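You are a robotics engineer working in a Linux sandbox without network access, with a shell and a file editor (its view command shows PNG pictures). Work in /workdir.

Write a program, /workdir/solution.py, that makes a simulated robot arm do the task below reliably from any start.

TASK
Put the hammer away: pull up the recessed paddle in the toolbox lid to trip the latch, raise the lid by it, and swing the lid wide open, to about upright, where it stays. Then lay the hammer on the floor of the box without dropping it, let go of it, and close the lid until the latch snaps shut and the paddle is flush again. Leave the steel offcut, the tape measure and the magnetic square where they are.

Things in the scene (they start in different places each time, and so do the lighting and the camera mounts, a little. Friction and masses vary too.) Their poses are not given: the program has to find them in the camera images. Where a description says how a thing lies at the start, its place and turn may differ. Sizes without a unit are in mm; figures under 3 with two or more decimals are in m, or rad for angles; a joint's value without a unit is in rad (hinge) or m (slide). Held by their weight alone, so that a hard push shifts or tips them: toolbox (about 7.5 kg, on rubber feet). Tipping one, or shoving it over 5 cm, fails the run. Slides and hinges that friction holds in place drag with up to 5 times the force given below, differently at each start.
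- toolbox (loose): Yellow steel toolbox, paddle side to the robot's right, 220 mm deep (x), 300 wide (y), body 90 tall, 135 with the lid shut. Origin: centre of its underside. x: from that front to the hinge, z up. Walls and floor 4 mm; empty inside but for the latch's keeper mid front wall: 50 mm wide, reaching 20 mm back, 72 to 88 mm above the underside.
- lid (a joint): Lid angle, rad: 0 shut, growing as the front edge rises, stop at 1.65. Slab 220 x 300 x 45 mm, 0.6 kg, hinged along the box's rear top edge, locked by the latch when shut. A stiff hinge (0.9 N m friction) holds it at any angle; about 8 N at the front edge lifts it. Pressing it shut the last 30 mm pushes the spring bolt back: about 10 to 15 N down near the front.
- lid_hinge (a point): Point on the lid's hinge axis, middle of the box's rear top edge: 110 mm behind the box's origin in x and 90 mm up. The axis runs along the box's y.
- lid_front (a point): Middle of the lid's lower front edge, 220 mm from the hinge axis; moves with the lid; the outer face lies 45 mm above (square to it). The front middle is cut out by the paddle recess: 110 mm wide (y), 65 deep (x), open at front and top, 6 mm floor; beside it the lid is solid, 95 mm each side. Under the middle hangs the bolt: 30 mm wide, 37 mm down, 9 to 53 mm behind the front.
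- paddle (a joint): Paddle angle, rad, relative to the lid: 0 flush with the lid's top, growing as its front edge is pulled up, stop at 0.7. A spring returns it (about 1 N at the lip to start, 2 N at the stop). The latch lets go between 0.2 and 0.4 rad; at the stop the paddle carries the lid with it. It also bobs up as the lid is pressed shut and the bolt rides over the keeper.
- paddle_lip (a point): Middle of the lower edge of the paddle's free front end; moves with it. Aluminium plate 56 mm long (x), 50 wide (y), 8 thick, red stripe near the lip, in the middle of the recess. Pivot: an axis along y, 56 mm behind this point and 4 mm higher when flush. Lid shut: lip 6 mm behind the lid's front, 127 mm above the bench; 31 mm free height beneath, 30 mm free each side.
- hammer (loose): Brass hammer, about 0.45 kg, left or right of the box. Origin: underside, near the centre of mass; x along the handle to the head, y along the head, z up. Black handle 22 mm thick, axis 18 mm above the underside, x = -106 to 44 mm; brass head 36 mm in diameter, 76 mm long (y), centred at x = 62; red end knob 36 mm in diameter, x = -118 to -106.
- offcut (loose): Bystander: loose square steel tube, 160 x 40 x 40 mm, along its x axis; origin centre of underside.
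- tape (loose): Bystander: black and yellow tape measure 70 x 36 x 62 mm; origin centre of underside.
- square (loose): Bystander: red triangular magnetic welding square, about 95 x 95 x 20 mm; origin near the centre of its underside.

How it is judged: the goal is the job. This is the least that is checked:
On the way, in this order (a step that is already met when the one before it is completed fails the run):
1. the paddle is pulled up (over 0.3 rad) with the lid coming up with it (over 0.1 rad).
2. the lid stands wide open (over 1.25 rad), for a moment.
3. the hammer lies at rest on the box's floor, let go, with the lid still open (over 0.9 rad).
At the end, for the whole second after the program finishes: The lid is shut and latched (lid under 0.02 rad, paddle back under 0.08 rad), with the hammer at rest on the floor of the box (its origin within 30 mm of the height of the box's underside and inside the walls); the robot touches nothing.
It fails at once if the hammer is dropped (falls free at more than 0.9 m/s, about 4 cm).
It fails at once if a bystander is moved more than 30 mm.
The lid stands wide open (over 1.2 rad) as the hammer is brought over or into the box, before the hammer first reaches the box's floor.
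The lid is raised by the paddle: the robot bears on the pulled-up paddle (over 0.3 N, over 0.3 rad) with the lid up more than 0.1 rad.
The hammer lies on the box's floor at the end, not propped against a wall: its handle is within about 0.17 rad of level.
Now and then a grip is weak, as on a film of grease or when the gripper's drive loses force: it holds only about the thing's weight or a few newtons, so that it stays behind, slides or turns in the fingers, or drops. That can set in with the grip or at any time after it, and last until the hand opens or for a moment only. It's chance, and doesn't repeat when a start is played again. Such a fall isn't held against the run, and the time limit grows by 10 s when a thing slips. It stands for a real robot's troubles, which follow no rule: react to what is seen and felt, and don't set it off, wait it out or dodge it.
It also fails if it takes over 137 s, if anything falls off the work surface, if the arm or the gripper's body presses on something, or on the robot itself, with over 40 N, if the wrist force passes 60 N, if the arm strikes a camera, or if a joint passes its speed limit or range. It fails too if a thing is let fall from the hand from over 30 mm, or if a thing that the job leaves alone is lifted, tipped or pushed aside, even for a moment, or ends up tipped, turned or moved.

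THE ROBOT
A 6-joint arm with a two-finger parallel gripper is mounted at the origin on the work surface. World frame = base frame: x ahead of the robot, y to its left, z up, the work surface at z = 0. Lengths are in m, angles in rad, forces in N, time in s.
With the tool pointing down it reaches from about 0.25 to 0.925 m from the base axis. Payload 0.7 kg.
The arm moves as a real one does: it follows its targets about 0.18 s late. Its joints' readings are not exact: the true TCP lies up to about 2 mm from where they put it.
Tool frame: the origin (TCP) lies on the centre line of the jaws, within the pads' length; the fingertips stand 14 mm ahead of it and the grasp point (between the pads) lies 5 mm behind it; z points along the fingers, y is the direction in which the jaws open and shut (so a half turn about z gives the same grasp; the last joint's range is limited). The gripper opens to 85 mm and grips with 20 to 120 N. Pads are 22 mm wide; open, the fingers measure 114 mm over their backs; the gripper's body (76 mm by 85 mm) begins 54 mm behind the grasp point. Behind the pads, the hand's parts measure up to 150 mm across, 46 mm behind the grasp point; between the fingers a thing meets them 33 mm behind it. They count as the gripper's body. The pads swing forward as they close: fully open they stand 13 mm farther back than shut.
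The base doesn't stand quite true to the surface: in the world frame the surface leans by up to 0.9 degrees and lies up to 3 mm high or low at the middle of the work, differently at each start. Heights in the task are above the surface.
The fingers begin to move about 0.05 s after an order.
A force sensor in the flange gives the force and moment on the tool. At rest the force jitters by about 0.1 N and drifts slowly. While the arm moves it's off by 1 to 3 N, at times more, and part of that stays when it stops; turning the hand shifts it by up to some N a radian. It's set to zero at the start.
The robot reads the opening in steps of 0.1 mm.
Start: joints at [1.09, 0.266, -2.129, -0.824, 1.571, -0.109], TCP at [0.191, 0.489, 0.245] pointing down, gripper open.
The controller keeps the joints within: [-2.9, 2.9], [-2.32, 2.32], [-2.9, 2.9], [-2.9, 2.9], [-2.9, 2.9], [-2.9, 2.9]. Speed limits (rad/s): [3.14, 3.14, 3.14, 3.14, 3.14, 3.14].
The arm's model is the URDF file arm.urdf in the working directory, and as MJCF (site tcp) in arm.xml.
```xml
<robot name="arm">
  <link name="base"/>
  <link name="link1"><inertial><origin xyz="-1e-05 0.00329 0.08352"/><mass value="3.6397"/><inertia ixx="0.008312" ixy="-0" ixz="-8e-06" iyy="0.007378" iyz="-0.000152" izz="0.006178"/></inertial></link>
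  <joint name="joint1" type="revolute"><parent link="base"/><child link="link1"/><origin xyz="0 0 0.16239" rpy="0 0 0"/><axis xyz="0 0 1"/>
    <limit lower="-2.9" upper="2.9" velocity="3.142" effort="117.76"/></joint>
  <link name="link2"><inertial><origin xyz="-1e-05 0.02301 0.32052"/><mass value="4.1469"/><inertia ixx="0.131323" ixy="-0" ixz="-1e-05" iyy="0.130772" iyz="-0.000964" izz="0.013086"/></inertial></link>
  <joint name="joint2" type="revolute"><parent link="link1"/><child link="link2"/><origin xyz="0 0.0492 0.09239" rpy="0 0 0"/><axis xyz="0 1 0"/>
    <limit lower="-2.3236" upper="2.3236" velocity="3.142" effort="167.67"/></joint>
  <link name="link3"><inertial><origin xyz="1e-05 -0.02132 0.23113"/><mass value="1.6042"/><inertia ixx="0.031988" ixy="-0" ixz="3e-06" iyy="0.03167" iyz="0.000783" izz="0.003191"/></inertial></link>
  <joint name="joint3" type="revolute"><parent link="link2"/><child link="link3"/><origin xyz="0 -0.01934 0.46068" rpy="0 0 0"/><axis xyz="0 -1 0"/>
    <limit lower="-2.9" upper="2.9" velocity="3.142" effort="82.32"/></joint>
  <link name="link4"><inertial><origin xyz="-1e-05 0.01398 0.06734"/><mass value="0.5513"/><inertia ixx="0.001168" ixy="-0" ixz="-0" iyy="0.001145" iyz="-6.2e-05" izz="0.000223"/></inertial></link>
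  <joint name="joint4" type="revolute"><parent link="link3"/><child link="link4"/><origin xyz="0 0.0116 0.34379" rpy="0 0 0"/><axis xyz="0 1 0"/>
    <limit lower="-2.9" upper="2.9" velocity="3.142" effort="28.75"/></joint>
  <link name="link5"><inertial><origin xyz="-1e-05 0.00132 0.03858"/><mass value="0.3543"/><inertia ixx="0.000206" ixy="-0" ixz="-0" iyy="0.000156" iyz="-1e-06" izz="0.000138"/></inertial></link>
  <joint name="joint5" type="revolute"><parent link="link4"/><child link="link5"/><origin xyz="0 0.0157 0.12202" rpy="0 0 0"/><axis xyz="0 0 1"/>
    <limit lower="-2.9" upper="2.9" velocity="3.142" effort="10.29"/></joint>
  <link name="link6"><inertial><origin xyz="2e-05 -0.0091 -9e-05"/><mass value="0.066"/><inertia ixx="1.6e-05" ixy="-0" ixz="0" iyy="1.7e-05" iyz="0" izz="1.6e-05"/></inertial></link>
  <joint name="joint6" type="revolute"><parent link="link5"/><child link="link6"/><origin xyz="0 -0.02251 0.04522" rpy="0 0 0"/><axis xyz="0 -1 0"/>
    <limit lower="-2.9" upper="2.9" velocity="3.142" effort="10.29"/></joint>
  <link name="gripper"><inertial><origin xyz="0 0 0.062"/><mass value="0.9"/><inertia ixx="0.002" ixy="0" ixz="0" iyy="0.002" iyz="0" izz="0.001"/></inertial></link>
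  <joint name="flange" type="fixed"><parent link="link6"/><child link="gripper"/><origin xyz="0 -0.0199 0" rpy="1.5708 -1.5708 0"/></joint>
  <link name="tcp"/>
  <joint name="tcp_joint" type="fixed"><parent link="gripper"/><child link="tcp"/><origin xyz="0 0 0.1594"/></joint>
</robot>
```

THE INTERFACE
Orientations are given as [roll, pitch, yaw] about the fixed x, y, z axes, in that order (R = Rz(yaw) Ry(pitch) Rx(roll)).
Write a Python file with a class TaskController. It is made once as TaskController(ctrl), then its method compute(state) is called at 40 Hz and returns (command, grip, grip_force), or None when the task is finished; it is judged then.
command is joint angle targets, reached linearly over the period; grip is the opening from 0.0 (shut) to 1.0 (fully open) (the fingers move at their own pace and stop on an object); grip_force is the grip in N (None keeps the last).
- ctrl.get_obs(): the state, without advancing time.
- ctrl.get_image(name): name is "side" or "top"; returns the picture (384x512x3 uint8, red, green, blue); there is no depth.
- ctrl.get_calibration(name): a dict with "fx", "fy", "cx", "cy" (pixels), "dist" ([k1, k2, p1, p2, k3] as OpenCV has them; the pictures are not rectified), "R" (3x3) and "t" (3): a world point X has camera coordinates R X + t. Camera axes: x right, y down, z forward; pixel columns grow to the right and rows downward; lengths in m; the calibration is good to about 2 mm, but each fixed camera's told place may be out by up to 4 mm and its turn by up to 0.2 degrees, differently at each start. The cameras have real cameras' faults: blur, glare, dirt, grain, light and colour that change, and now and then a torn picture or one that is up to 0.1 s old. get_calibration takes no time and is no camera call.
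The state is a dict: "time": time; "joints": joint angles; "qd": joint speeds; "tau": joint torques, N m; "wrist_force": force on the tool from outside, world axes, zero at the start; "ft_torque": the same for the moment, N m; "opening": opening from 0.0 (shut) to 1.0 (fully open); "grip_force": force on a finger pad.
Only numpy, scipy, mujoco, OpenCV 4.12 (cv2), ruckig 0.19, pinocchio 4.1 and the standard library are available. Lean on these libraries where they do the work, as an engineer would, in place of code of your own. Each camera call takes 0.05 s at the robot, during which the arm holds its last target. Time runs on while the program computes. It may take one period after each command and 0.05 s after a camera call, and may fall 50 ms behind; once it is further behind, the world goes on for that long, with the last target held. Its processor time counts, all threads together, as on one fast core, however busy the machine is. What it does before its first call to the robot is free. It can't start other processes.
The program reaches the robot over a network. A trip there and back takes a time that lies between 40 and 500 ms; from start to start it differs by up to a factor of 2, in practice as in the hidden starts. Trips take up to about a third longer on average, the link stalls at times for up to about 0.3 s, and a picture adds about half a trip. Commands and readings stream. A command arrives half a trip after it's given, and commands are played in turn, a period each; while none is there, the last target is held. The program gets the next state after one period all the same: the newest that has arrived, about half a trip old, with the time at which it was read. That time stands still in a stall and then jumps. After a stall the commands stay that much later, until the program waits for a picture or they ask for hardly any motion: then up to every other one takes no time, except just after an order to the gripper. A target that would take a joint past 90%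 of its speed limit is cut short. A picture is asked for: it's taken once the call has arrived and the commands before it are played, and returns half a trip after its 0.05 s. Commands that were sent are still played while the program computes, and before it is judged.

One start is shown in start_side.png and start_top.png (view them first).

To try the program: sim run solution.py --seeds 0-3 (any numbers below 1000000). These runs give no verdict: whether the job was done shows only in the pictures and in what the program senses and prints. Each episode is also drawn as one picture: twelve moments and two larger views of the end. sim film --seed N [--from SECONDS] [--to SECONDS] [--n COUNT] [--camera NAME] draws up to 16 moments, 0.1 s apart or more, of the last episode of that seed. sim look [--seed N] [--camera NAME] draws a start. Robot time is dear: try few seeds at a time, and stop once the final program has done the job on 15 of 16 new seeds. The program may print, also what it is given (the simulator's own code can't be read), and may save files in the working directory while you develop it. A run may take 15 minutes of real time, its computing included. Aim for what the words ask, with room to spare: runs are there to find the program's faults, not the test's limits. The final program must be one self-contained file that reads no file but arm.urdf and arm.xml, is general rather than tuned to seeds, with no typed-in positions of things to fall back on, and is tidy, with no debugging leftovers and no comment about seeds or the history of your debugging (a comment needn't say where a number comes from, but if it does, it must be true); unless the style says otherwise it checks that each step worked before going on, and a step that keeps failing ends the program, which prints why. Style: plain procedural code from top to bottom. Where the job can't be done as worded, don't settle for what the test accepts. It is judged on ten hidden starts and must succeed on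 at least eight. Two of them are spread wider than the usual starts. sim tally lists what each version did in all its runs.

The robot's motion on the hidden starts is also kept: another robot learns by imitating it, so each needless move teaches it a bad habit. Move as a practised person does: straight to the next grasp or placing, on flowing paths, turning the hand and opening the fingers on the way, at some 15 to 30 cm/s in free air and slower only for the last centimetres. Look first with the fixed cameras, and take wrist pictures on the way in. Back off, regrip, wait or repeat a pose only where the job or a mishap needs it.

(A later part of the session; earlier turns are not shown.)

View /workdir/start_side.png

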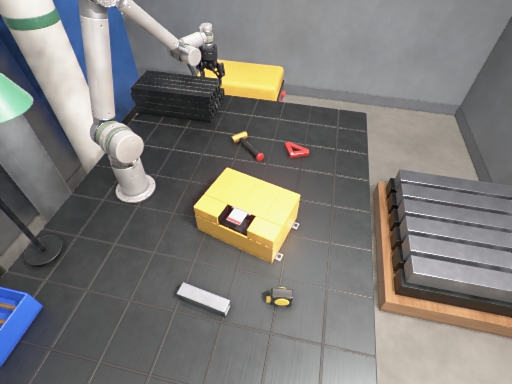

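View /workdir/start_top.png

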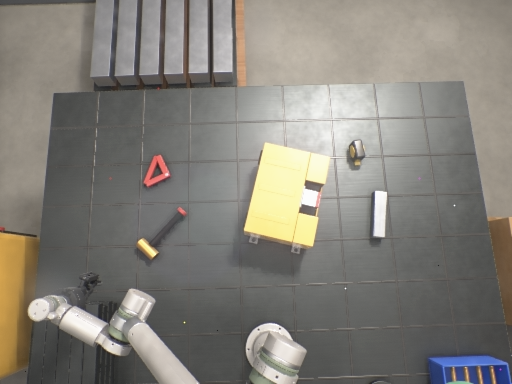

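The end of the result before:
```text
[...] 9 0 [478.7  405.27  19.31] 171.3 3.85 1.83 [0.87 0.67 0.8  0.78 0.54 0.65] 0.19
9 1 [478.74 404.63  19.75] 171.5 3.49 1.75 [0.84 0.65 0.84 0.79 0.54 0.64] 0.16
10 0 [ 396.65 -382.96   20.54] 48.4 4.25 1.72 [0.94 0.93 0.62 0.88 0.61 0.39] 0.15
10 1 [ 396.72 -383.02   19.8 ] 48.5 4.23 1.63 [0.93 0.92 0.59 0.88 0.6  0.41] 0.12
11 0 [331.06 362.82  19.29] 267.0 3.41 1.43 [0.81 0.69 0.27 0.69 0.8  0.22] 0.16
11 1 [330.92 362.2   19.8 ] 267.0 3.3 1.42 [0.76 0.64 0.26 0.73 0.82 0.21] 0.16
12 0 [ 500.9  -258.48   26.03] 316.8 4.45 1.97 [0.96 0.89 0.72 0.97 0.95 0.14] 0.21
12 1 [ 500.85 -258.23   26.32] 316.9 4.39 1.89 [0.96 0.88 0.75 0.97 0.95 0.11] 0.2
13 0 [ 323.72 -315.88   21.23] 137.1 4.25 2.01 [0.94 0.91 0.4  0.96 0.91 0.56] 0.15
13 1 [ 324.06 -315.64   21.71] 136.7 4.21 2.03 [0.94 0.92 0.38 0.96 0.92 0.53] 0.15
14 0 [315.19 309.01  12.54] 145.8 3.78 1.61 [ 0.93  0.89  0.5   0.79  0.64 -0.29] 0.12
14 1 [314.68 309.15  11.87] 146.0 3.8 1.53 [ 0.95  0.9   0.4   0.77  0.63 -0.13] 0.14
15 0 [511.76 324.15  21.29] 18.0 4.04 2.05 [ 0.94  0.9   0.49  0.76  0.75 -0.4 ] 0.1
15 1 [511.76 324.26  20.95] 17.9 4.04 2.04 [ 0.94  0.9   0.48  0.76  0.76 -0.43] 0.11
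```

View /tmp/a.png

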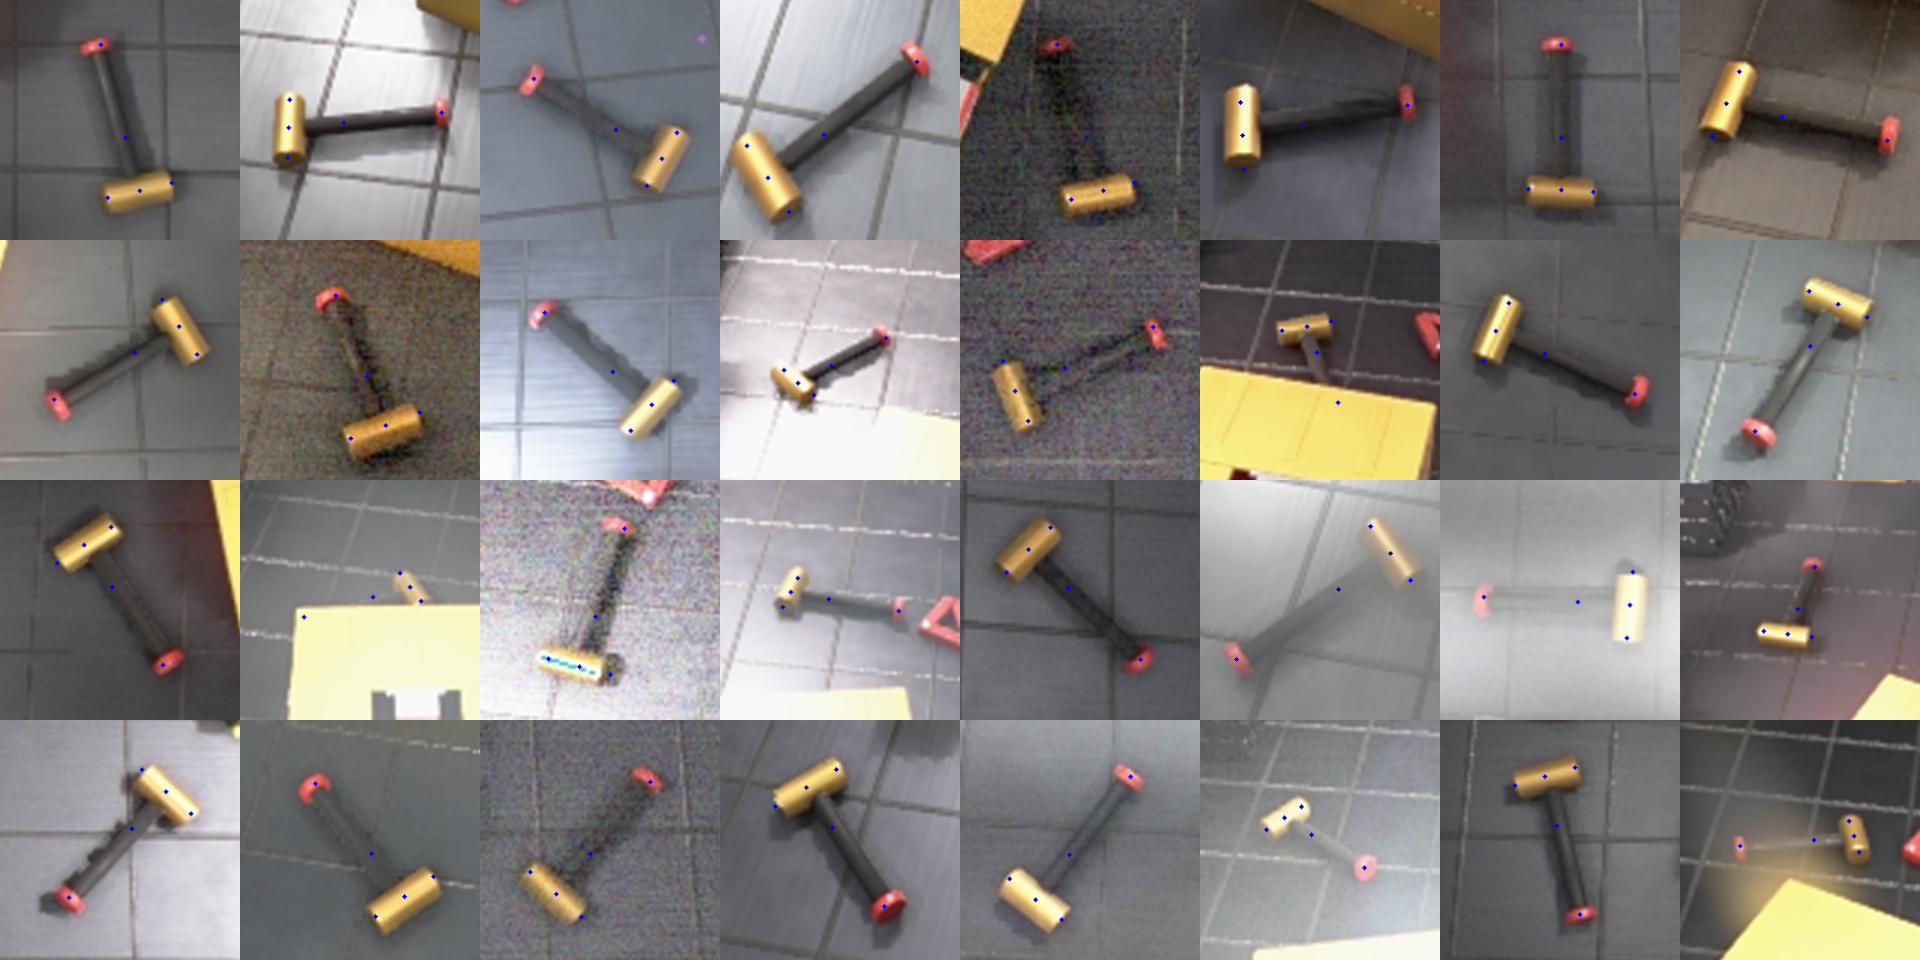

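```bash
cd /workdir; cat > dev/motion.py <<'E'
import itertools
from types import SimpleNamespace
import mujoco
import numpy as np
from scipy.interpolate import BPoly
from scipy.spatial.transform import Rotation

DT = 0.025
FAST = 0.28
TIP = 0.014
PAD = 0.011
HINGE = np.array([0.11, 0.0, 0.09])
OPEN_ANGLE = 1.55
GAP = 0.052 / 0.085

class Failure(Exception):
    pass

def frame(p=(0, 0, 0), yaw=0.0, pitch=0.0, roll=0.0):
    T = np.eye(4)
    T[:3, :3] = Rotation.from_euler("xyz", [roll, pitch, yaw]).as_matrix()
    T[:3, 3] = p
    return T

def apply(T, p):
    return np.asarray(p) @ T[:3, :3].T + T[:3, 3]

def raised(T, dz):
    T = T.copy()
    T[2, 3] += dz
    return T

def lid_frame(angle):
    return frame(HINGE, pitch=angle) @ frame(-HINGE)

ARM, HAND, LOAD = 1, 2, 4
def build_model():
    spec = mujoco.MjSpec.from_file("arm.xml")
    kind = mujoco.mjtGeom
    def rod(body, a, b, radius, group):
        body.add_geom(type=kind.mjGEOM_CYLINDER, fromto=np.r_[a, b] / 1000, size=[radius / 1000, 0, 0], contype=group, conaffinity=0, margin=0.01)
    def block(body, x, y, z, group=0, meets=0):
        ends = np.array([x, y, z]) / 1000
        body.add_geom(type=kind.mjGEOM_BOX, pos=ends.mean(1), size=np.ptp(ends, axis=1) / 2, contype=group, conaffinity=meets, margin=0.01)
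    rod(spec.body("link3"), (0, -10, 0), (0, -10, 344), 42, ARM)
    rod(spec.body("link4"), (0, -115, 0), (0, 45, 0), 45, ARM)
    rod(spec.body("link4"), (0, 16, 0), (0, 16, 135), 44, ARM)
    rod(spec.body("link5"), (0, -45, 45), (0, 85, 45), 40, ARM)
    hand = spec.body("gripper")
    rod(hand, (0, 0, 0), (0, 0, 100), 44, HAND)
    block(hand, (-20, 20), (-72, 72), (80, 122), HAND)
    block(hand, (-18, 18), (-58, 58), (122, 142), HAND)
    block(hand, (-12, 12), (-41, 41), (142, 172), HAND)
    hammer = spec.worldbody.add_body(name="hammer", mocap=True)
    ...
E
python - <<'E'
import mujoco; print(mujoco.__version__)
import scipy; print(scipy.__version__)
x='''<mujoco><worldbody><body mocap="true"><geom type="box" size=".1 .1 .1" margin="0.02"/></body><body pos="0 0 .215"><joint/><geom type="cylinder" size=".1 .1"/></body></worldbody></mujoco>'''
m=mujoco.MjModel.from_xml_string(x); d=mujoco.MjData(m); mujoco.mj_kinematics(m,d); mujoco.mj_collision(m,d); print(d.contact.dist)
E
```

```text
3.10.0
1.16.1
[0.015 0.015 0.015 0.015 0.015]
```

```bash
cd /workdir; rm dev/motion.py; cat > solution.py <<'E'
"""Put the hammer away in the toolbox.

The shut fingers hook under the paddle and swing the lid open, the hammer is laid on the
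floor of the box, and the fingertips push the lid shut. The steps are generators that
yield one command per control period; run() at the end of the file strings them together.
"""
import itertools
from types import SimpleNamespace

import cv2
import mujoco
import numpy as np
from scipy.interpolate import BPoly
from scipy.ndimage import map_coordinates, maximum_filter
from scipy.optimize import least_squares
from scipy.spatial.transform import Rotation

DT = 0.025              # control period, s
FAST = 0.28             # speed in free air, m/s
TURN_RATE = 1.3         # fastest turn of the hand, rad/s
JOINT_RATE = 1.6        # fastest turn of a joint, rad/s
JOINT_RANGE = np.array([2.85, 2.27, 2.85, 2.85, 2.85, 2.85])
STROKE = 0.085          # full opening of the gripper
GAP = 0.052 / STROKE    # opening with which the fingers pass over the handle
TIP = 0.014             # from the TCP to the fingertips
PAD = 0.011             # half the width of a pad
HINGE = np.array([0.11, 0.0, 0.09])
LID_TOP = 0.135
FLOOR = 0.004
AXIS = 0.018            # height of the hammer's axis above what it lies on
WIDE_OPEN = 1.55        # lid angle to open to
ROOM = 0.012            # clearance wanted along a planned path
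TRIES = 3


class Failure(Exception):
    """A step that cannot be done; the message says why."""


# ---------------------------------------------------------------- geometry

def frame(p=(0, 0, 0), yaw=0.0, pitch=0.0, roll=0.0):
    T = np.eye(4)
    T[:3, :3] = Rotation.from_euler("xyz", [roll, pitch, yaw]).as_matrix()
    T[:3, 3] = p
    return T


def apply(T, points):
    return np.asarray(points) @ T[:3, :3].T + T[:3, 3]


def raised(T, dz):
    return frame((0, 0, dz)) @ T


def unit(v):
    return v / np.linalg.norm(v, axis=-1, keepdims=True)


def lid_frame(angle):
    """Carries points of the shut lid, in the box's frame, to where they are at this angle."""
    return frame(HINGE, pitch=angle) @ frame(-HINGE)


# ---------------------------------------------------------------- vision

def make_view(image, cal):
    r, g, b = cv2.GaussianBlur(image.astype(np.float32), (0, 0), 0.8).transpose(2, 0, 1)
    R, t = np.array(cal["R"]), np.array(cal["t"])
    return dict(cal=cal, R=R, t=t, eye=-R.T @ t, shift=np.zeros(2),
                yellow=g - b, red=r - g, brass=r - b, dark=-(r + g) / 2)


def look(robot, name):
    view = make_view(robot.ctrl.get_image(name), robot.ctrl.get_calibration(name))
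    view["shift"] = robot.shift[name]
    return view


def project(view, points):
    """Pixels of an array of world points of any shape."""
    cal = view["cal"]
    k1, k2, p1, p2, k3 = cal["dist"]
    X = points @ view["R"].T + view["t"]
    x, y = X[..., 0] / X[..., 2], X[..., 1] / X[..., 2]
    r2 = x * x + y * y
    s = 1 + r2 * (k1 + r2 * (k2 + r2 * k3))
    u = x * s + 2 * p1 * x * y + p2 * (r2 + 2 * x * x)
    v = y * s + 2 * p2 * x * y + p1 * (r2 + 2 * y * y)
    return np.stack([cal["fx"] * u + cal["cx"], cal["fy"] * v + cal["cy"]], -1) + view["shift"]


def back_project(view, pixels, z):
    cal = view["cal"]
    K = np.array([[cal["fx"], 0, cal["cx"]], [0, cal["fy"], cal["cy"]], [0, 0, 1]])
    xy = cv2.undistortPoints((pixels - view["shift"])[:, None], K, np.array(cal["dist"]))[:, 0]
    rays = np.c_[xy, np.ones(len(xy))] @ view["R"]
    return view["eye"] + rays * ((z - view["eye"][2]) / rays[:, 2:])


def sample(channel, pixels):
    return map_coordinates(channel, [pixels[..., 1], pixels[..., 0]], order=1, mode="nearest")


def rough_box(views):
    """x, y and yaw at which the shape of the shut lid best covers the yellow in all views."""
    step, half = 0.008, 27
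    gx, gy = np.meshgrid(np.arange(0.0, 1.1, step), np.arange(-0.6, 0.6, step), indexing="ij")
    grid = np.stack([gx, gy, np.full_like(gx, LID_TOP)], -1)
    seen = np.zeros(gx.shape, np.float32)
    for view in views:
        yellow = sample(view["yellow"], project(view, grid))
        seen += np.clip((yellow - np.median(yellow) - 10) / 30, 0, 1)
    tx, ty = np.mgrid[-half:half + 1, -half:half + 1] * step
    found = []
    for yaw in np.radians(np.arange(30, 151, 4)):
        x, y = tx * np.cos(yaw) + ty * np.sin(yaw), ty * np.cos(yaw) - tx * np.sin(yaw)
        lid = (abs(x) < 0.11) & (abs(y) < 0.15) & ~((x < -0.045) & (abs(y) < 0.055))
        match = cv2.matchTemplate(seen, (lid - lid.mean()).astype(np.float32), cv2.TM_CCORR)
        i, j = np.unravel_index(match.argmax(), match.shape)
        found.append((match[i, j], gx[i + half, j + half], gy[i + half, j + half], yaw))
    return max(found)[1:]


def box_outline(eye):
    """Points where the shut box's yellow ends as seen from eye, all in the box's frame.

    With each point come one a little farther along its edge and one inside the yellow.
    """
    ends = np.array([[-0.11, -0.15, 0], [0.11, 0.15, LID_TOP]])
    facing = np.array([eye < ends[0], eye > ends[1]])
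    edges = [([-0.045, -0.055, LID_TOP], [-0.045, 0.055, LID_TOP], [0, 0, LID_TOP])]
    edges += [([-0.11, y, LID_TOP], [-0.045, y, LID_TOP], [-0.08, 2 * y, LID_TOP]) for y in (-0.055, 0.055)]
    for k, si, sj in itertools.product(range(3), (0, 1), (0, 1)):
        i, j = (k + 1) % 3, (k + 2) % 3
        if facing[si, i] != facing[sj, j]:
            a, b = ends.copy()
            a[i] = b[i] = ends[si, i]
            a[j] = b[j] = ends[sj, j]
            edges.append((a, b, ends.mean(0)))
    rows = []
    for a, b, inside in np.array(edges):
        length = np.linalg.norm(b - a)
        for s in np.arange(0.012, length - 0.008, 0.008):
            p = a + (b - a) * s / length
            if not (p[0] < -0.109 and abs(p[1]) < 0.065 and p[2] > 0.1):
                rows.append((p, p + 0.01 * (b - a), inside))
    return np.array(rows).transpose(1, 0, 2)


def measure_outline(view, box, shift, reach):
    """Search across the expected outline, up to reach pixels, for the steepest drop in yellow."""
    outline = box_outline(apply(np.linalg.inv(box), view["eye"]))
    at, ahead, inside = project(view, apply(box, outline)) + shift
    along = unit(ahead - at)
    out = along[:, ::-1] * [1, -1]
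    out *= np.sign(np.sum(out * (at - inside), 1, keepdims=True))
    s = np.arange(-reach - 1, reach + 1.01, 0.25)
    lines = at[:, None] + s[:, None] * out[:, None]
    profile = np.mean([sample(view["yellow"], lines + d * along[:, None]) for d in (-1.5, 0, 1.5)], 0)
    drop = profile[:, :-8] - profile[:, 8:]
    weight = np.maximum(drop - 0.7 * drop.max(1, keepdims=True), 1e-9)
    edge = at + out * (weight @ s[4:-4] / weight.sum(1))[:, None]
    return outline[0], edge, out, drop.max(1) > 10


def find_box(views):
    """The shut box's frame, each camera's pointing error in pixels, and how much of the outline fits."""
    x, y, yaw = rough_box(views)
    fit = np.r_[x, y, 0, yaw, np.zeros(6)]      # pose, then per camera a shift and a blur of the edge

    def misfits(fit):
        box = frame(fit[:3], fit[3])
        return [np.sum((project(view, apply(box, points)) + error[:2] - edge) * out, 1) + error[2]
                for view, error, (points, edge, out, _) in zip(views, fit[4:].reshape(2, 3), edges)]

    def residuals(fit):
        r = np.concatenate([misfit[edge[3]] for misfit, edge in zip(misfits(fit), edges)])
        return np.r_[0.6 * r / (1 + 2 * r * r) ** 0.375, fit[2] / 0.0022, fit[4:] / 0.9]

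    for reach in (7, 4, 2.5):
        edges = [measure_outline(view, frame(fit[:3], fit[3]), error[:2], reach)
                 for view, error in zip(views, fit[4:].reshape(2, 3))]
        fit = least_squares(residuals, fit, x_scale=[0.003] * 3 + [0.02] + [1] * 6, ftol=1e-4).x
    shares = [np.mean((abs(misfit) < 1) & edge[3]) for misfit, edge in zip(misfits(fit), edges)]
    return frame(fit[:3], fit[3]), fit[4:].reshape(2, 3)[:, :2], min(shares)


def hammer_cues(view, poses):
    """How well knob, head and handle stand out (-1 to 1 each) for poses x, y, z, yaw, rise of the axis."""
    origin, yaw, rise = poses[:, None, :3], poses[:, 3:4], poses[:, 4:5]
    handle = np.stack([np.cos(yaw) * np.cos(rise), np.sin(yaw) * np.cos(rise), np.sin(rise)], -1)
    head = np.stack([-np.sin(yaw), np.cos(yaw), 0 * yaw], -1)

    def contrast(channel, x, axis, inner, outer, scale):
        across = unit(np.cross(axis, origin - view["eye"]))
        inner, outer = (sample(view[channel], project(view, origin + x * handle + mm[:, :1] * axis + mm[:, 1:] * across))
                        for mm in (np.array(inner) / 1000, np.array(outer) / 1000))
        return np.tanh((inner - outer) / scale).mean(1)

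    def both_sides(xs, y):
        return list(itertools.product(xs, (-y, y)))

    return np.stack([
        contrast("red", -0.112, handle, both_sides((0, 0, 0), 8), both_sides((-24, 24), 10) + both_sides((0,), 28), 50),
        contrast("brass", 0.062, head, both_sides((-24, 0, 24), 11) + both_sides((-31, 31), 7),
                 both_sides((-24, 0, 24), 26) + both_sides((-50, 50), 7), 50),
        contrast("dark", 0.0, handle, both_sides(range(-90, 31, 20), 5), both_sides(range(-90, 31, 20), 18), 30)], 1)


def find_hammer(views, box):
    top = views[0]
    blobs = cv2.GaussianBlur(top["red"], (0, 0), 1.2) - cv2.GaussianBlur(top["red"], (0, 0), 5)
    rows, cols = np.nonzero((blobs == maximum_filter(blobs, 7)) & (blobs > 6))
    knobs = back_project(top, np.c_[cols, rows].astype(float), box[2, 3] + AXIS)
    ok = (knobs[:, 0] > 0.1) & (knobs[:, 0] < 0.95) & (abs(knobs[:, 1]) < 0.65)
    knobs = knobs[ok][np.argsort(-blobs[rows, cols][ok])[:25]]
    poses = np.array([[k[0] + 0.112 * np.cos(a), k[1] + 0.112 * np.sin(a), k[2], a, 0]
                      for k in knobs for a in np.radians(np.arange(0, 360, 3))])

    def score(poses):
        c = [hammer_cues(v, poses) for v in views]
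        return c[0] @ [1, 1, 0.6] + c[0][:, :2].min(1) + np.clip(c[1], 0, None) @ [0.7, 0.7, 0.4]

    best = poses[score(poses).argmax()]
    rng = np.random.default_rng(0)
    spread = np.array([0.004, 0.004, 0.0, 0.04, 0])
    for _ in range(5):
        poses = best + spread * rng.standard_normal((150, 5))
        elite = poses[np.argsort(-score(poses))[:20]]
        best, spread = elite.mean(0), elite.std(0) * 1.15
    return frame(best[:3], best[3]), score(best[None])[0]


# ---------------------------------------------------------------- arm model and paths

def build_model():
    """The arm with generous shapes round its links, and the things it must keep clear of (mm)."""
    arm, hand, load = 1, 2, 4
    spec = mujoco.MjSpec.from_file("arm.xml")

    def rod(body, a, b, radius, group):
        body.add_geom(type=mujoco.mjtGeom.mjGEOM_CYLINDER, fromto=np.r_[a, b] / 1000,
                      size=[radius / 1000, 0, 0], contype=group, conaffinity=0)

    def block(body, x, y, z, group=0, meets=0):
        ends = np.array([x, y, z]) / 1000
        body.add_geom(type=mujoco.mjtGeom.mjGEOM_BOX, pos=ends.mean(1), size=np.ptp(ends, axis=1) / 2,
                      contype=group, conaffinity=meets, margin=2 * ROOM if meets else 0)

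    rod(spec.body("link3"), (0, -15, 0), (0, -15, 344), 42, arm)
    rod(spec.body("link4"), (0, -115, 0), (0, 45, 0), 45, arm)
    rod(spec.body("link4"), (0, 16, 0), (0, 16, 135), 44, arm)
    rod(spec.body("link5"), (0, -45, 45), (0, 85, 45), 40, arm)
    gripper = spec.body("gripper")
    rod(gripper, (0, 0, 0), (0, 0, 100), 44, hand)
    block(gripper, (-20, 20), (-72, 72), (80, 122), hand)
    block(gripper, (-18, 18), (-58, 58), (122, 142), hand)
    block(gripper, (-12, 12), (-41, 41), (142, 172), hand)
    hammer = spec.worldbody.add_body(name="hammer")
    hammer.add_freejoint()
    rod(hammer, (-118, 0, 0), (44, 0, 0), 18, load)
    rod(hammer, (62, -38, 0), (62, 38, 0), 18, load)

    block(spec.worldbody, (-1000, 1500), (-1500, 1500), (-100, 62), meets=arm)      # up to the tallest bystander
    box = spec.worldbody.add_body(name="box", mocap=True)
    lid = spec.worldbody.add_body(name="lid", mocap=True)
    for body, x, y, z in [(box, (-110, -106), (-150, 150), (0, 90)), (box, (106, 110), (-150, 150), (0, 90)),
                          (box, (-110, 110), (-150, -146), (0, 90)), (box, (-110, 110), (146, 150), (0, 90)),
                          (box, (-106, -86), (-25, 25), (72, 88)),
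                          (lid, (-110, 110), (-150, 150), (90, 135)), (lid, (-101, -57), (-15, 15), (53, 90))]:
        block(body, x, y, z, meets=arm | hand | load)
    return spec.compile()


def position_and_quat(T):
    quat = np.zeros(4)
    mujoco.mju_mat2Quat(quat, T[:3, :3].ravel())
    return T[:3, 3], quat


def set_scene(robot, box, lid_angle):
    for k, T in enumerate((box, box @ lid_frame(lid_angle))):
        robot.data.mocap_pos[k], robot.data.mocap_quat[k] = position_and_quat(T)


def tcp_pose(robot, q):
    robot.data.qpos[:6] = q
    mujoco.mj_kinematics(robot.model, robot.data)
    T = np.eye(4)
    T[:3, :3], T[:3, 3] = robot.data.site_xmat[0].reshape(3, 3), robot.data.site_xpos[0]
    return T


def turn_between(A, B):
    """Rotation vector, in world axes, that turns frame A into frame B."""
    turn = np.zeros(3)
    mujoco.mju_quat2Vel(turn, position_and_quat(B @ A.T)[1], 1.0)
    return turn


def solve_ik(robot, T, q):
    """Joint angles near q that reach T, not held to the joints' ranges; NaN if there are none."""
    jac = np.zeros((6, robot.model.nv))
    for _ in range(40):
        now = tcp_pose(robot, q)
        error = np.r_[T[:3, 3] - now[:3, 3], turn_between(now, T)]
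        if abs(error).max() < 5e-5:
            return q
        mujoco.mj_comPos(robot.model, robot.data)
        mujoco.mj_jacSite(robot.model, robot.data, jac[:3], jac[3:], 0)
        J = jac[:, :6]
        step = np.linalg.solve(J.T @ J + 1e-5 * np.eye(6), J.T @ error)
        q = q + step * min(1.0, 0.4 / abs(step).max())
    return np.full(6, np.nan)


def solve_path(robot, poses, q):
    qs = []
    for T in poses:
        q = solve_ik(robot, T, q)
        if not np.all(abs(q) < JOINT_RANGE):
            return None
        qs.append(q)
    return np.array(qs)


def clearance(robot, qs, held=None):
    """Least distance from the box, its lid and the bench; held is the hammer's frame in the hand."""
    if qs is None:
        return -np.inf
    least = 2 * ROOM
    for q in qs:
        hammer = frame((0, 0, 5)) if held is None else tcp_pose(robot, q) @ held
        robot.data.qpos[:] = np.r_[q, *position_and_quat(hammer)]
        mujoco.mj_kinematics(robot.model, robot.data)
        mujoco.mj_collision(robot.model, robot.data)
        least = min(least, robot.data.contact.dist.min(initial=least))
    return least


def arc(robot, qa, qb, top, count=36):
    """Joints along an arch from qa to qb that climbs towards the height top and comes down vertically."""
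    A, B = tcp_pose(robot, qa), tcp_pose(robot, qb)
    up, down = max(top, A[2, 3]), max(top, B[2, 3] + 0.08)
    a, b = np.r_[A[:2, 3], up, 0], np.r_[B[:2, 3], down, 1]
    curve = BPoly(np.array([np.r_[A[:3, 3], 0], a, a, b, b, np.r_[B[:3, 3], 1]])[:, None], [0, 1])
    poses = []
    for *p, share in curve(np.linspace(0, 1, count)):
        T = tcp_pose(robot, qa + share * (qb - qa))
        T[:3, 3] = p
        poses.append(T)
    return solve_path(robot, poses, qa)


def free_path(robot, qa, qb, held=None):
    """The lowest arch from qa to qb that is as clear as its ends allow, or None."""
    wanted = min(2 * ROOM, clearance(robot, [qa, qb], held)) - 0.004
    low = tcp_pose(robot, qb)[2, 3] + 0.08
    for top in np.arange(low, 0.6, 0.04):
        qs = arc(robot, qa, qb, top)
        if clearance(robot, qs, held) >= wanted:
            return qs
    return None


def route(robot, qa, qb):
    qs = free_path(robot, qa, qb)
    if qs is None:
        raise Failure("there is no free path for the arm")
    return qs


def nearest_joints(robot, T, q):
    """Joints for T or, the jaws being alike, for T turned half round, whichever is nearer q."""
    target = solve_ik(robot, T, q)
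    options = target[5] + np.pi * np.arange(-2, 3)
    target[5] = options[np.argmin(abs(options - q[5]) + 10 * (abs(options) > 2.3))]
    return target


def reach_path(robot, poses, q):
    """Joints along poses, with the hand that way round which is nearer q."""
    first = nearest_joints(robot, poses[0], q)
    flip = np.linalg.inv(poses[0]) @ tcp_pose(robot, first)
    qs = solve_path(robot, [T @ flip for T in poses], first)
    if qs is None:
        raise Failure("the lid is out of the arm's reach")
    return qs


# ---------------------------------------------------------------- moving

def leg(qs, speed, grip):
    """Rows of six joints, the opening and the speed with which the TCP heads for them."""
    return np.c_[qs, np.broadcast_to(grip, len(qs)), np.broadcast_to(speed, len(qs))]


def follow(robot, legs, stop=None):
    """Run through the legs without halting. Returns True if stop() cut the move short."""
    rows = np.vstack([np.r_[robot.q, robot.grip, FAST], *legs])
    poses = [tcp_pose(robot, row[:6]) for row in rows]
    times = [0.0]
    for a, b, A, B in zip(rows, rows[1:], poses, poses[1:]):
        times.append(times[-1] + max(np.linalg.norm(B[:3, 3] - A[:3, 3]) / b[7], 1e-6,
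                                     np.linalg.norm(turn_between(A, B)) / TURN_RATE, abs(b - a)[:6].max() / JOINT_RATE))
    window = np.hanning(21)[1:-1]
    ticks = np.arange(1 - len(window), times[-1] / DT + len(window)) * DT
    targets = [np.convolve(np.interp(ticks, times, column), window / window.sum(), "valid") for column in rows.T[:7]]
    for target in np.transpose(targets):
        robot.q, robot.grip = target[:6], float(np.clip(target[6], 0, 1))
        yield
        if stop and stop():
            return True
    return False


def hold(robot, seconds, stop=None):
    for _ in range(round(seconds / DT)):
        yield
        if stop and stop():
            return True
    return False


def line(robot, q, dz):
    """Joints along a vertical line of signed length dz that starts at q."""
    T = tcp_pose(robot, q)
    qs = solve_path(robot, [raised(T, z) for z in np.linspace(0, dz, 2 + int(abs(dz) / 0.01))], q)
    if qs is None:
        raise Failure("the arm is at the end of its reach")
    return qs


def height(robot):
    return tcp_pose(robot, robot.state["joints"])[2, 3]


def slowing(robot, qs, end_speed):
    """Speeds along qs that fall from FAST to end_speed over the last centimetres."""
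    points = np.array([tcp_pose(robot, q)[:3, 3] for q in qs])
    left = np.linalg.norm(points - points[-1], axis=1)
    return np.minimum(FAST, end_speed + 3.5 * left)


# ---------------------------------------------------------------- the lid

def finger_pose(box, point, y, slope, corner):
    """TCP pose that puts a corner of the shut fingertips on a point (x, z) of the box's frame.

    The fingers point towards the hinge, slope below level; corner is +1 for the upper or
    rear corner and -1 for the other.
    """
    return box @ frame((point[0], y, point[1]), pitch=np.pi / 2 + slope) @ frame((corner * PAD, 0, -TIP))


def opening_stroke(box):
    """Poses and speeds that scoop under the paddle's lip, raise it to its stop and swing the lid."""
    slope = 0.7
    scoop = [(-0.142, 0.122), (-0.132, 0.111), (-0.118, 0.110), (-0.104, 0.117), (-0.094, 0.123)]
    poses = [finger_pose(box, point, 0, slope, 1) for point in scoop]
    speeds = [0.08, 0.08, 0.06, 0.05, 0.05]
    for share in np.linspace(0, 1, 25):
        # The fingertip creeps towards the lip, so that friction does not wedge it under the paddle.
        depth = 0.028 - 0.011 * share
        point = apply(frame((-0.048, 0, 0.131), pitch=0.7), (depth - 0.056, 0, -0.004))
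        point = apply(lid_frame(share * WIDE_OPEN), point)
        poses.append(finger_pose(box, point[::2], 0, slope + share * (np.pi / 2 - slope), 1))
        speeds.append(min(0.16, 0.05 + 0.8 * share, 0.07 + 0.8 * (1 - share)))
    return poses, speeds


def closing_stroke(box, lid_angle, last):
    """Poses and speeds that push the lid, beside the recess, from lid_angle down to the angle last."""
    poses, speeds = [], []
    for angle in np.linspace(lid_angle + 0.1, last, 28):
        share = angle / WIDE_OPEN
        point = apply(lid_frame(angle), (-0.092 + 0.018 * share, 0, LID_TOP))
        poses.append(finger_pose(box, point[::2], 0.09, np.pi / 2 + 0.3 * share, -1))
        speeds.append(min(0.18, 0.06 + 0.3 * max(0, lid_angle - angle), 0.025 + 0.4 * (angle - last)))
    return poses, speeds


def open_lid(robot, box):
    set_scene(robot, box, 0.0)
    poses, speeds = opening_stroke(box)
    stroke = reach_path(robot, poses, robot.q)
    way = route(robot, robot.q, stroke[0])
    robot.force = 60
    yield from follow(robot, [leg(way, slowing(robot, way, 0.08), 0.0), leg(stroke, speeds, 0.0)])
    set_scene(robot, box, WIDE_OPEN)


def close_lid(robot, box, out):
    poses, speeds = closing_stroke(box, WIDE_OPEN, 0.04)
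    stroke = reach_path(robot, poses, out[-1])
    way = route(robot, out[-1], stroke[0])
    press = line(robot, stroke[-1], -0.018)
    yield from follow(robot, [leg(out, 0.15, GAP), leg(way, slowing(robot, way, 0.07), np.linspace(GAP, 0, len(way))),
                              leg(stroke, speeds, 0.0), leg(press, 0.005, 0.0)],
                      lambda: robot.state["wrist_force"][2] > 32)
    yield from follow(robot, [leg(line(robot, robot.q, 0.07), 0.2, 0.0)])


# ---------------------------------------------------------------- the hammer

def plan_transfer(robot, box, hammer, q):
    """Choose the grasp and the place in the box that keep the arm clear with the least turning and tilting."""
    options = []
    for pitch, roll in itertools.product((0, -0.22, 0.22, -0.44, 0.44), (0, -0.15, 0.15, -0.3, 0.3)):
        bite = 0.011 - 0.006 * abs(pitch) - 0.012 * abs(roll)
        grasp = frame(pitch=pitch, roll=np.pi + roll) @ frame((0, 0, bite - TIP))
        options.append((4 * abs(pitch) + 12 * abs(roll), grasp))
    places = [box @ frame((x, side * y, FLOOR + AXIS), side * np.pi / 2 + turn)
              for turn in (0, -0.3, 0.3) for x, y in ((0, 0.02), (-0.012, 0.048)) for side in (1, -1)]
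    for wanted in (ROOM, ROOM / 3):
        for _, grasp in sorted(options, key=lambda option: option[0]):
            pick = nearest_joints(robot, hammer @ grasp, q)
            if not clearance(robot, [pick]) >= wanted:
                continue
            choices = []
            for half_turns, place in itertools.product((0, -1, 1), places):
                start = pick + [0, 0, 0, 0, 0, half_turns * np.pi]
                if abs(start[5]) < JOINT_RANGE[5]:
                    held = np.linalg.inv(tcp_pose(robot, start)) @ hammer
                    end = solve_ik(robot, place @ np.linalg.inv(held), start)
                    if np.all(abs(end) < JOINT_RANGE):
                        room = clearance(robot, [end], held)
                        if room >= wanted:
                            cost = abs(start[5] - q[5]) + 1.5 * abs(end[5] - start[5]) - 100 * room
                            choices.append((cost, start, end, held))
            for _, start, end, held in sorted(choices, key=lambda choice: choice[0])[:4]:
                fetch = free_path(robot, q, line(robot, start, 0.012)[-1])
                carry = free_path(robot, line(robot, start, 0.04)[-1], line(robot, end, 0.012)[-1], held)
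                if fetch is not None and carry is not None:
                    return SimpleNamespace(fetch=fetch, pick=start, carry=carry, place=end, held=held)
    raise Failure("there is no way to fetch the hammer without touching the box")


def stow_hammer(robot, box, hammer):
    out = line(robot, robot.q, 0.055)
    plan = plan_transfer(robot, box, hammer, out[-1])
    yield from follow(robot, [leg(out, 0.15, 0.0), leg(plan.fetch, slowing(robot, plan.fetch, 0.04), GAP),
                              leg([plan.pick], 0.03, GAP)])
    yield from hold(robot, 0.1)
    robot.grip, robot.force = 0.0, 60
    yield from hold(robot, 2, lambda: robot.state["grip_force"] > 20)
    down = line(robot, plan.carry[-1], -0.024)
    yield from follow(robot, [leg(line(robot, robot.q, 0.04), 0.15, 0.0), leg(plan.carry, slowing(robot, plan.carry, 0.03), 0.0),
                              leg(down, 0.008, 0.0)], lambda: robot.state["wrist_force"][2] > 8 and height(robot) < 0.05 and abs(robot.q - plan.place).max() < 0.1)
    robot.q = np.array(robot.state["joints"])
    yield from hold(robot, 0.1)
    robot.grip = GAP
    yield from hold(robot, 0.3)
    look(robot, "side")
    look(robot, "top")


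# ---------------------------------------------------------------- the job

def run(robot):
    views = [look(robot, name) for name in ("top", "side")]
    box, shifts, share = find_box(views)
    for name, view, shift in zip(("top", "side"), views, shifts):
        robot.shift[name] = view["shift"] = shift
    hammer, score = find_hammer(views, box)
    yield from open_lid(robot, box)
    look(robot, "side")
    yield from stow_hammer(robot, box, hammer)
    yield from close_lid(robot, box, line(robot, robot.q, 0.04))
    look(robot, "side")
    look(robot, "top")


class TaskController:
    def __init__(self, ctrl):
        model = build_model()
        self.robot = SimpleNamespace(ctrl=ctrl, model=model, data=mujoco.MjData(model), state=None, q=None,
                                     grip=1.0, force=60.0, shift=dict(top=np.zeros(2), side=np.zeros(2)))
        self.steps = run(self.robot)

    def compute(self, state):
        robot = self.robot
        robot.state = state
        if robot.q is None:
            robot.q = np.array(state["joints"])
        try:
            next(self.steps)
        except StopIteration:
            return None
        except Failure as failure:
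            print(f"Stopped: {failure}.")
            return None
        return robot.q, robot.grip, robot.force
E
cat > dev/plantest.py <<'E'
import sys,time; sys.path.insert(0,'.')
from solution import *
np.set_printoptions(precision=2,suppress=True,linewidth=190)
Q0=np.array([1.09, 0.266, -2.129, -0.824, 1.571, -0.109])
r=TaskController(None).robot
def test(p,verbose=True):
    box=frame(p[:3],p[3]); ham=frame([p[4],p[5],.018],p[7]); t=time.process_time()
    set_scene(r,box,0); poses,sp=opening_stroke(box); st=reach_path(r,poses,Q0); way=route(r,Q0,st[0])
    # arm-only clearance during the strokes
    def armclear(qs,angs):
        ct=r.model.geom_contype.copy(); r.model.geom_contype[ct==2]=0; c=1
        for q,a in zip(qs,angs): set_scene(r,box,a); c=min(c,clearance(r,[q]))
        r.model.geom_contype[:]=ct; return c
    c1=armclear(st,np.r_[np.zeros(5),np.linspace(0,WIDE_OPEN,25)])
    set_scene(r,box,WIDE_OPEN); out=line(r,st[-1],.055); t1=time.process_time()
    pl=plan_transfer(r,box,ham,out[-1]); t2=time.process_time()
    cs=[clearance(r,pl.fetch),clearance(r,pl.carry,pl.held)]
    o=line(r,pl.place,.04); poses,sp=closing_stroke(box,WIDE_OPEN,.04); cl=reach_path(r,poses,o[-1]); w2=route(r,o[-1],cl[0]); cs.append(clearance(r,w2))
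    c2=armclear(cl,np.minimum(WIDE_OPEN,np.linspace(WIDE_OPEN+.1,.04,28)))
    g=np.linalg.inv(pl.held)[:3,2]; pb=np.linalg.inv(box)@tcp_pose(r,pl.place)@pl.held
    top=lambda qs:max(tcp_pose(r,q)[2,3] for q in qs)
    s=f"{p[[0,1,3,4,5,7]]} clr {np.array([c1,*cs,c2])*1000//1} tilt {g[:2]} place {pb[:2,3]} {np.degrees(np.arctan2(pb[1,0],pb[0,0])):.0f} q6 {np.array([st[0][5],st[-1][5],pl.pick[5],pl.place[5],cl[0][5]])} q5 {st[0][4]:.2f} top {np.array([top(way),top(pl.carry),top(w2)])} t {t1-t:.2f} {t2-t1:.2f}"
    return s,min(c1,*cs,c2),g,t2-t1
if __name__=='__main__':
  for i,p in enumerate(np.load('data/poses.npy')):
    try: print(i,test(p)[0])
    except Failure as e: print(i,p,'FAIL',e)
E
python dev/plantest.py
```

```text
0 [ 0.61  0.03 -0.    1.21  0.39 -0.22  0.02  3.39] FAIL there is no free path for the arm
1 [ 0.67  0.08 -0.    1.9   0.43 -0.46  0.02  4.01] FAIL there is no free path for the arm
2 [ 0.44 -0.08 -0.    1.27  0.41 -0.33  0.01  3.52] FAIL there is no free path for the arm
3 [ 0.57 -0.04 -0.    1.63  0.42 -0.34  0.02  3.1 ] FAIL there is no free path for the arm
4 [ 0.53  0.03 -0.    1.26  0.46 -0.26  0.02  5.21] FAIL there is no free path for the arm
5 [ 0.65 -0.01  1.41  0.41  0.33  3.99] clr [24. 24. 12. 17. 24.] tilt [-0.22 -0.  ] place [-0.01  0.05] 90 q6 [ 0.99  1.87 -0.3   0.06 -1.08] q5 2.35 top [0.25 0.38 0.39] t 0.09 3.61
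6 [ 0.47 -0.01  1.48  0.45  0.29  2.  ] clr [24. 17.  5. 12. 24.] tilt [-0.41  0.3 ] place [-0.01 -0.05] -73 q6 [0.71 1.84 1.88 2.77 2.11] q5 2.23 top [0.25 0.42 0.39] t 0.10 2.02
7 [ 0.57  0.07  0.    1.37  0.45 -0.25  0.01  1.23] FAIL there is no free path for the arm
8 [0.53 0.1  1.78 0.42 0.35 0.61] clr [24. 15.  5. 14. 24.] tilt [ 0.22 -0.  ] place [-0.01 -0.05] -107 q6 [ 0.72  1.74 -0.03  0.17 -1.18] q5 2.23 top [0.25 0.45 0.39] t 0.07 4.95
9 [ 0.49 -0.03  1.77  0.48  0.4   2.99] clr [24. 20. 12. 17. 24.] tilt [-0.22 -0.  ] place [-0.01  0.05] 90 q6 [ 0.52  1.51  0.8  -0.49 -1.41] q5 2.11 top [0.25 0.41 0.39] t 0.05 0.92
10 [ 0.56  0.03  0.    1.31  0.4  -0.38  0.02  0.85] FAIL there is no free path for the arm
11 [ 0.61 -0.05  1.22  0.33  0.36  4.66] clr [24. 24. 11. 16. 24.] tilt [-0.22 -0.  ] place [-0.01 -0.05] -90 q6 [ 1.07  1.99  2.28  0.14 -0.94] q5 2.38 top [0.25 0.41 0.42] t 0.07 4.27
12 [ 0.46  0.15 -0.    1.34  0.5  -0.26  0.03  5.53] FAIL there is no free path for the arm
13 [ 0.5  -0.   -0.    1.39  0.32 -0.32  0.02  2.39] FAIL there is no free path for the arm
14 [ 0.5  -0.11  1.84  0.31  0.31  2.55] clr [24. 24. 17. 16. 24.] tilt [-0.43 -0.  ] place [-0.01  0.05] 90 q6 [ 0.42  1.27  1.43 -0.76 -1.71] q5 2.02 top [0.25 0.41 0.39] t 0.07 0.52
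15 [ 0.61 -0.05  1.23  0.51  0.32  0.31] clr [24. 21. 13. 12. 24.] tilt [-0.22 -0.  ] place [-0.01 -0.05] -90 q6 [ 1.06  1.98  0.14  0.13 -0.95] q5 2.37 top [0.25 0.41 0.39] t 0.07 3.10
```

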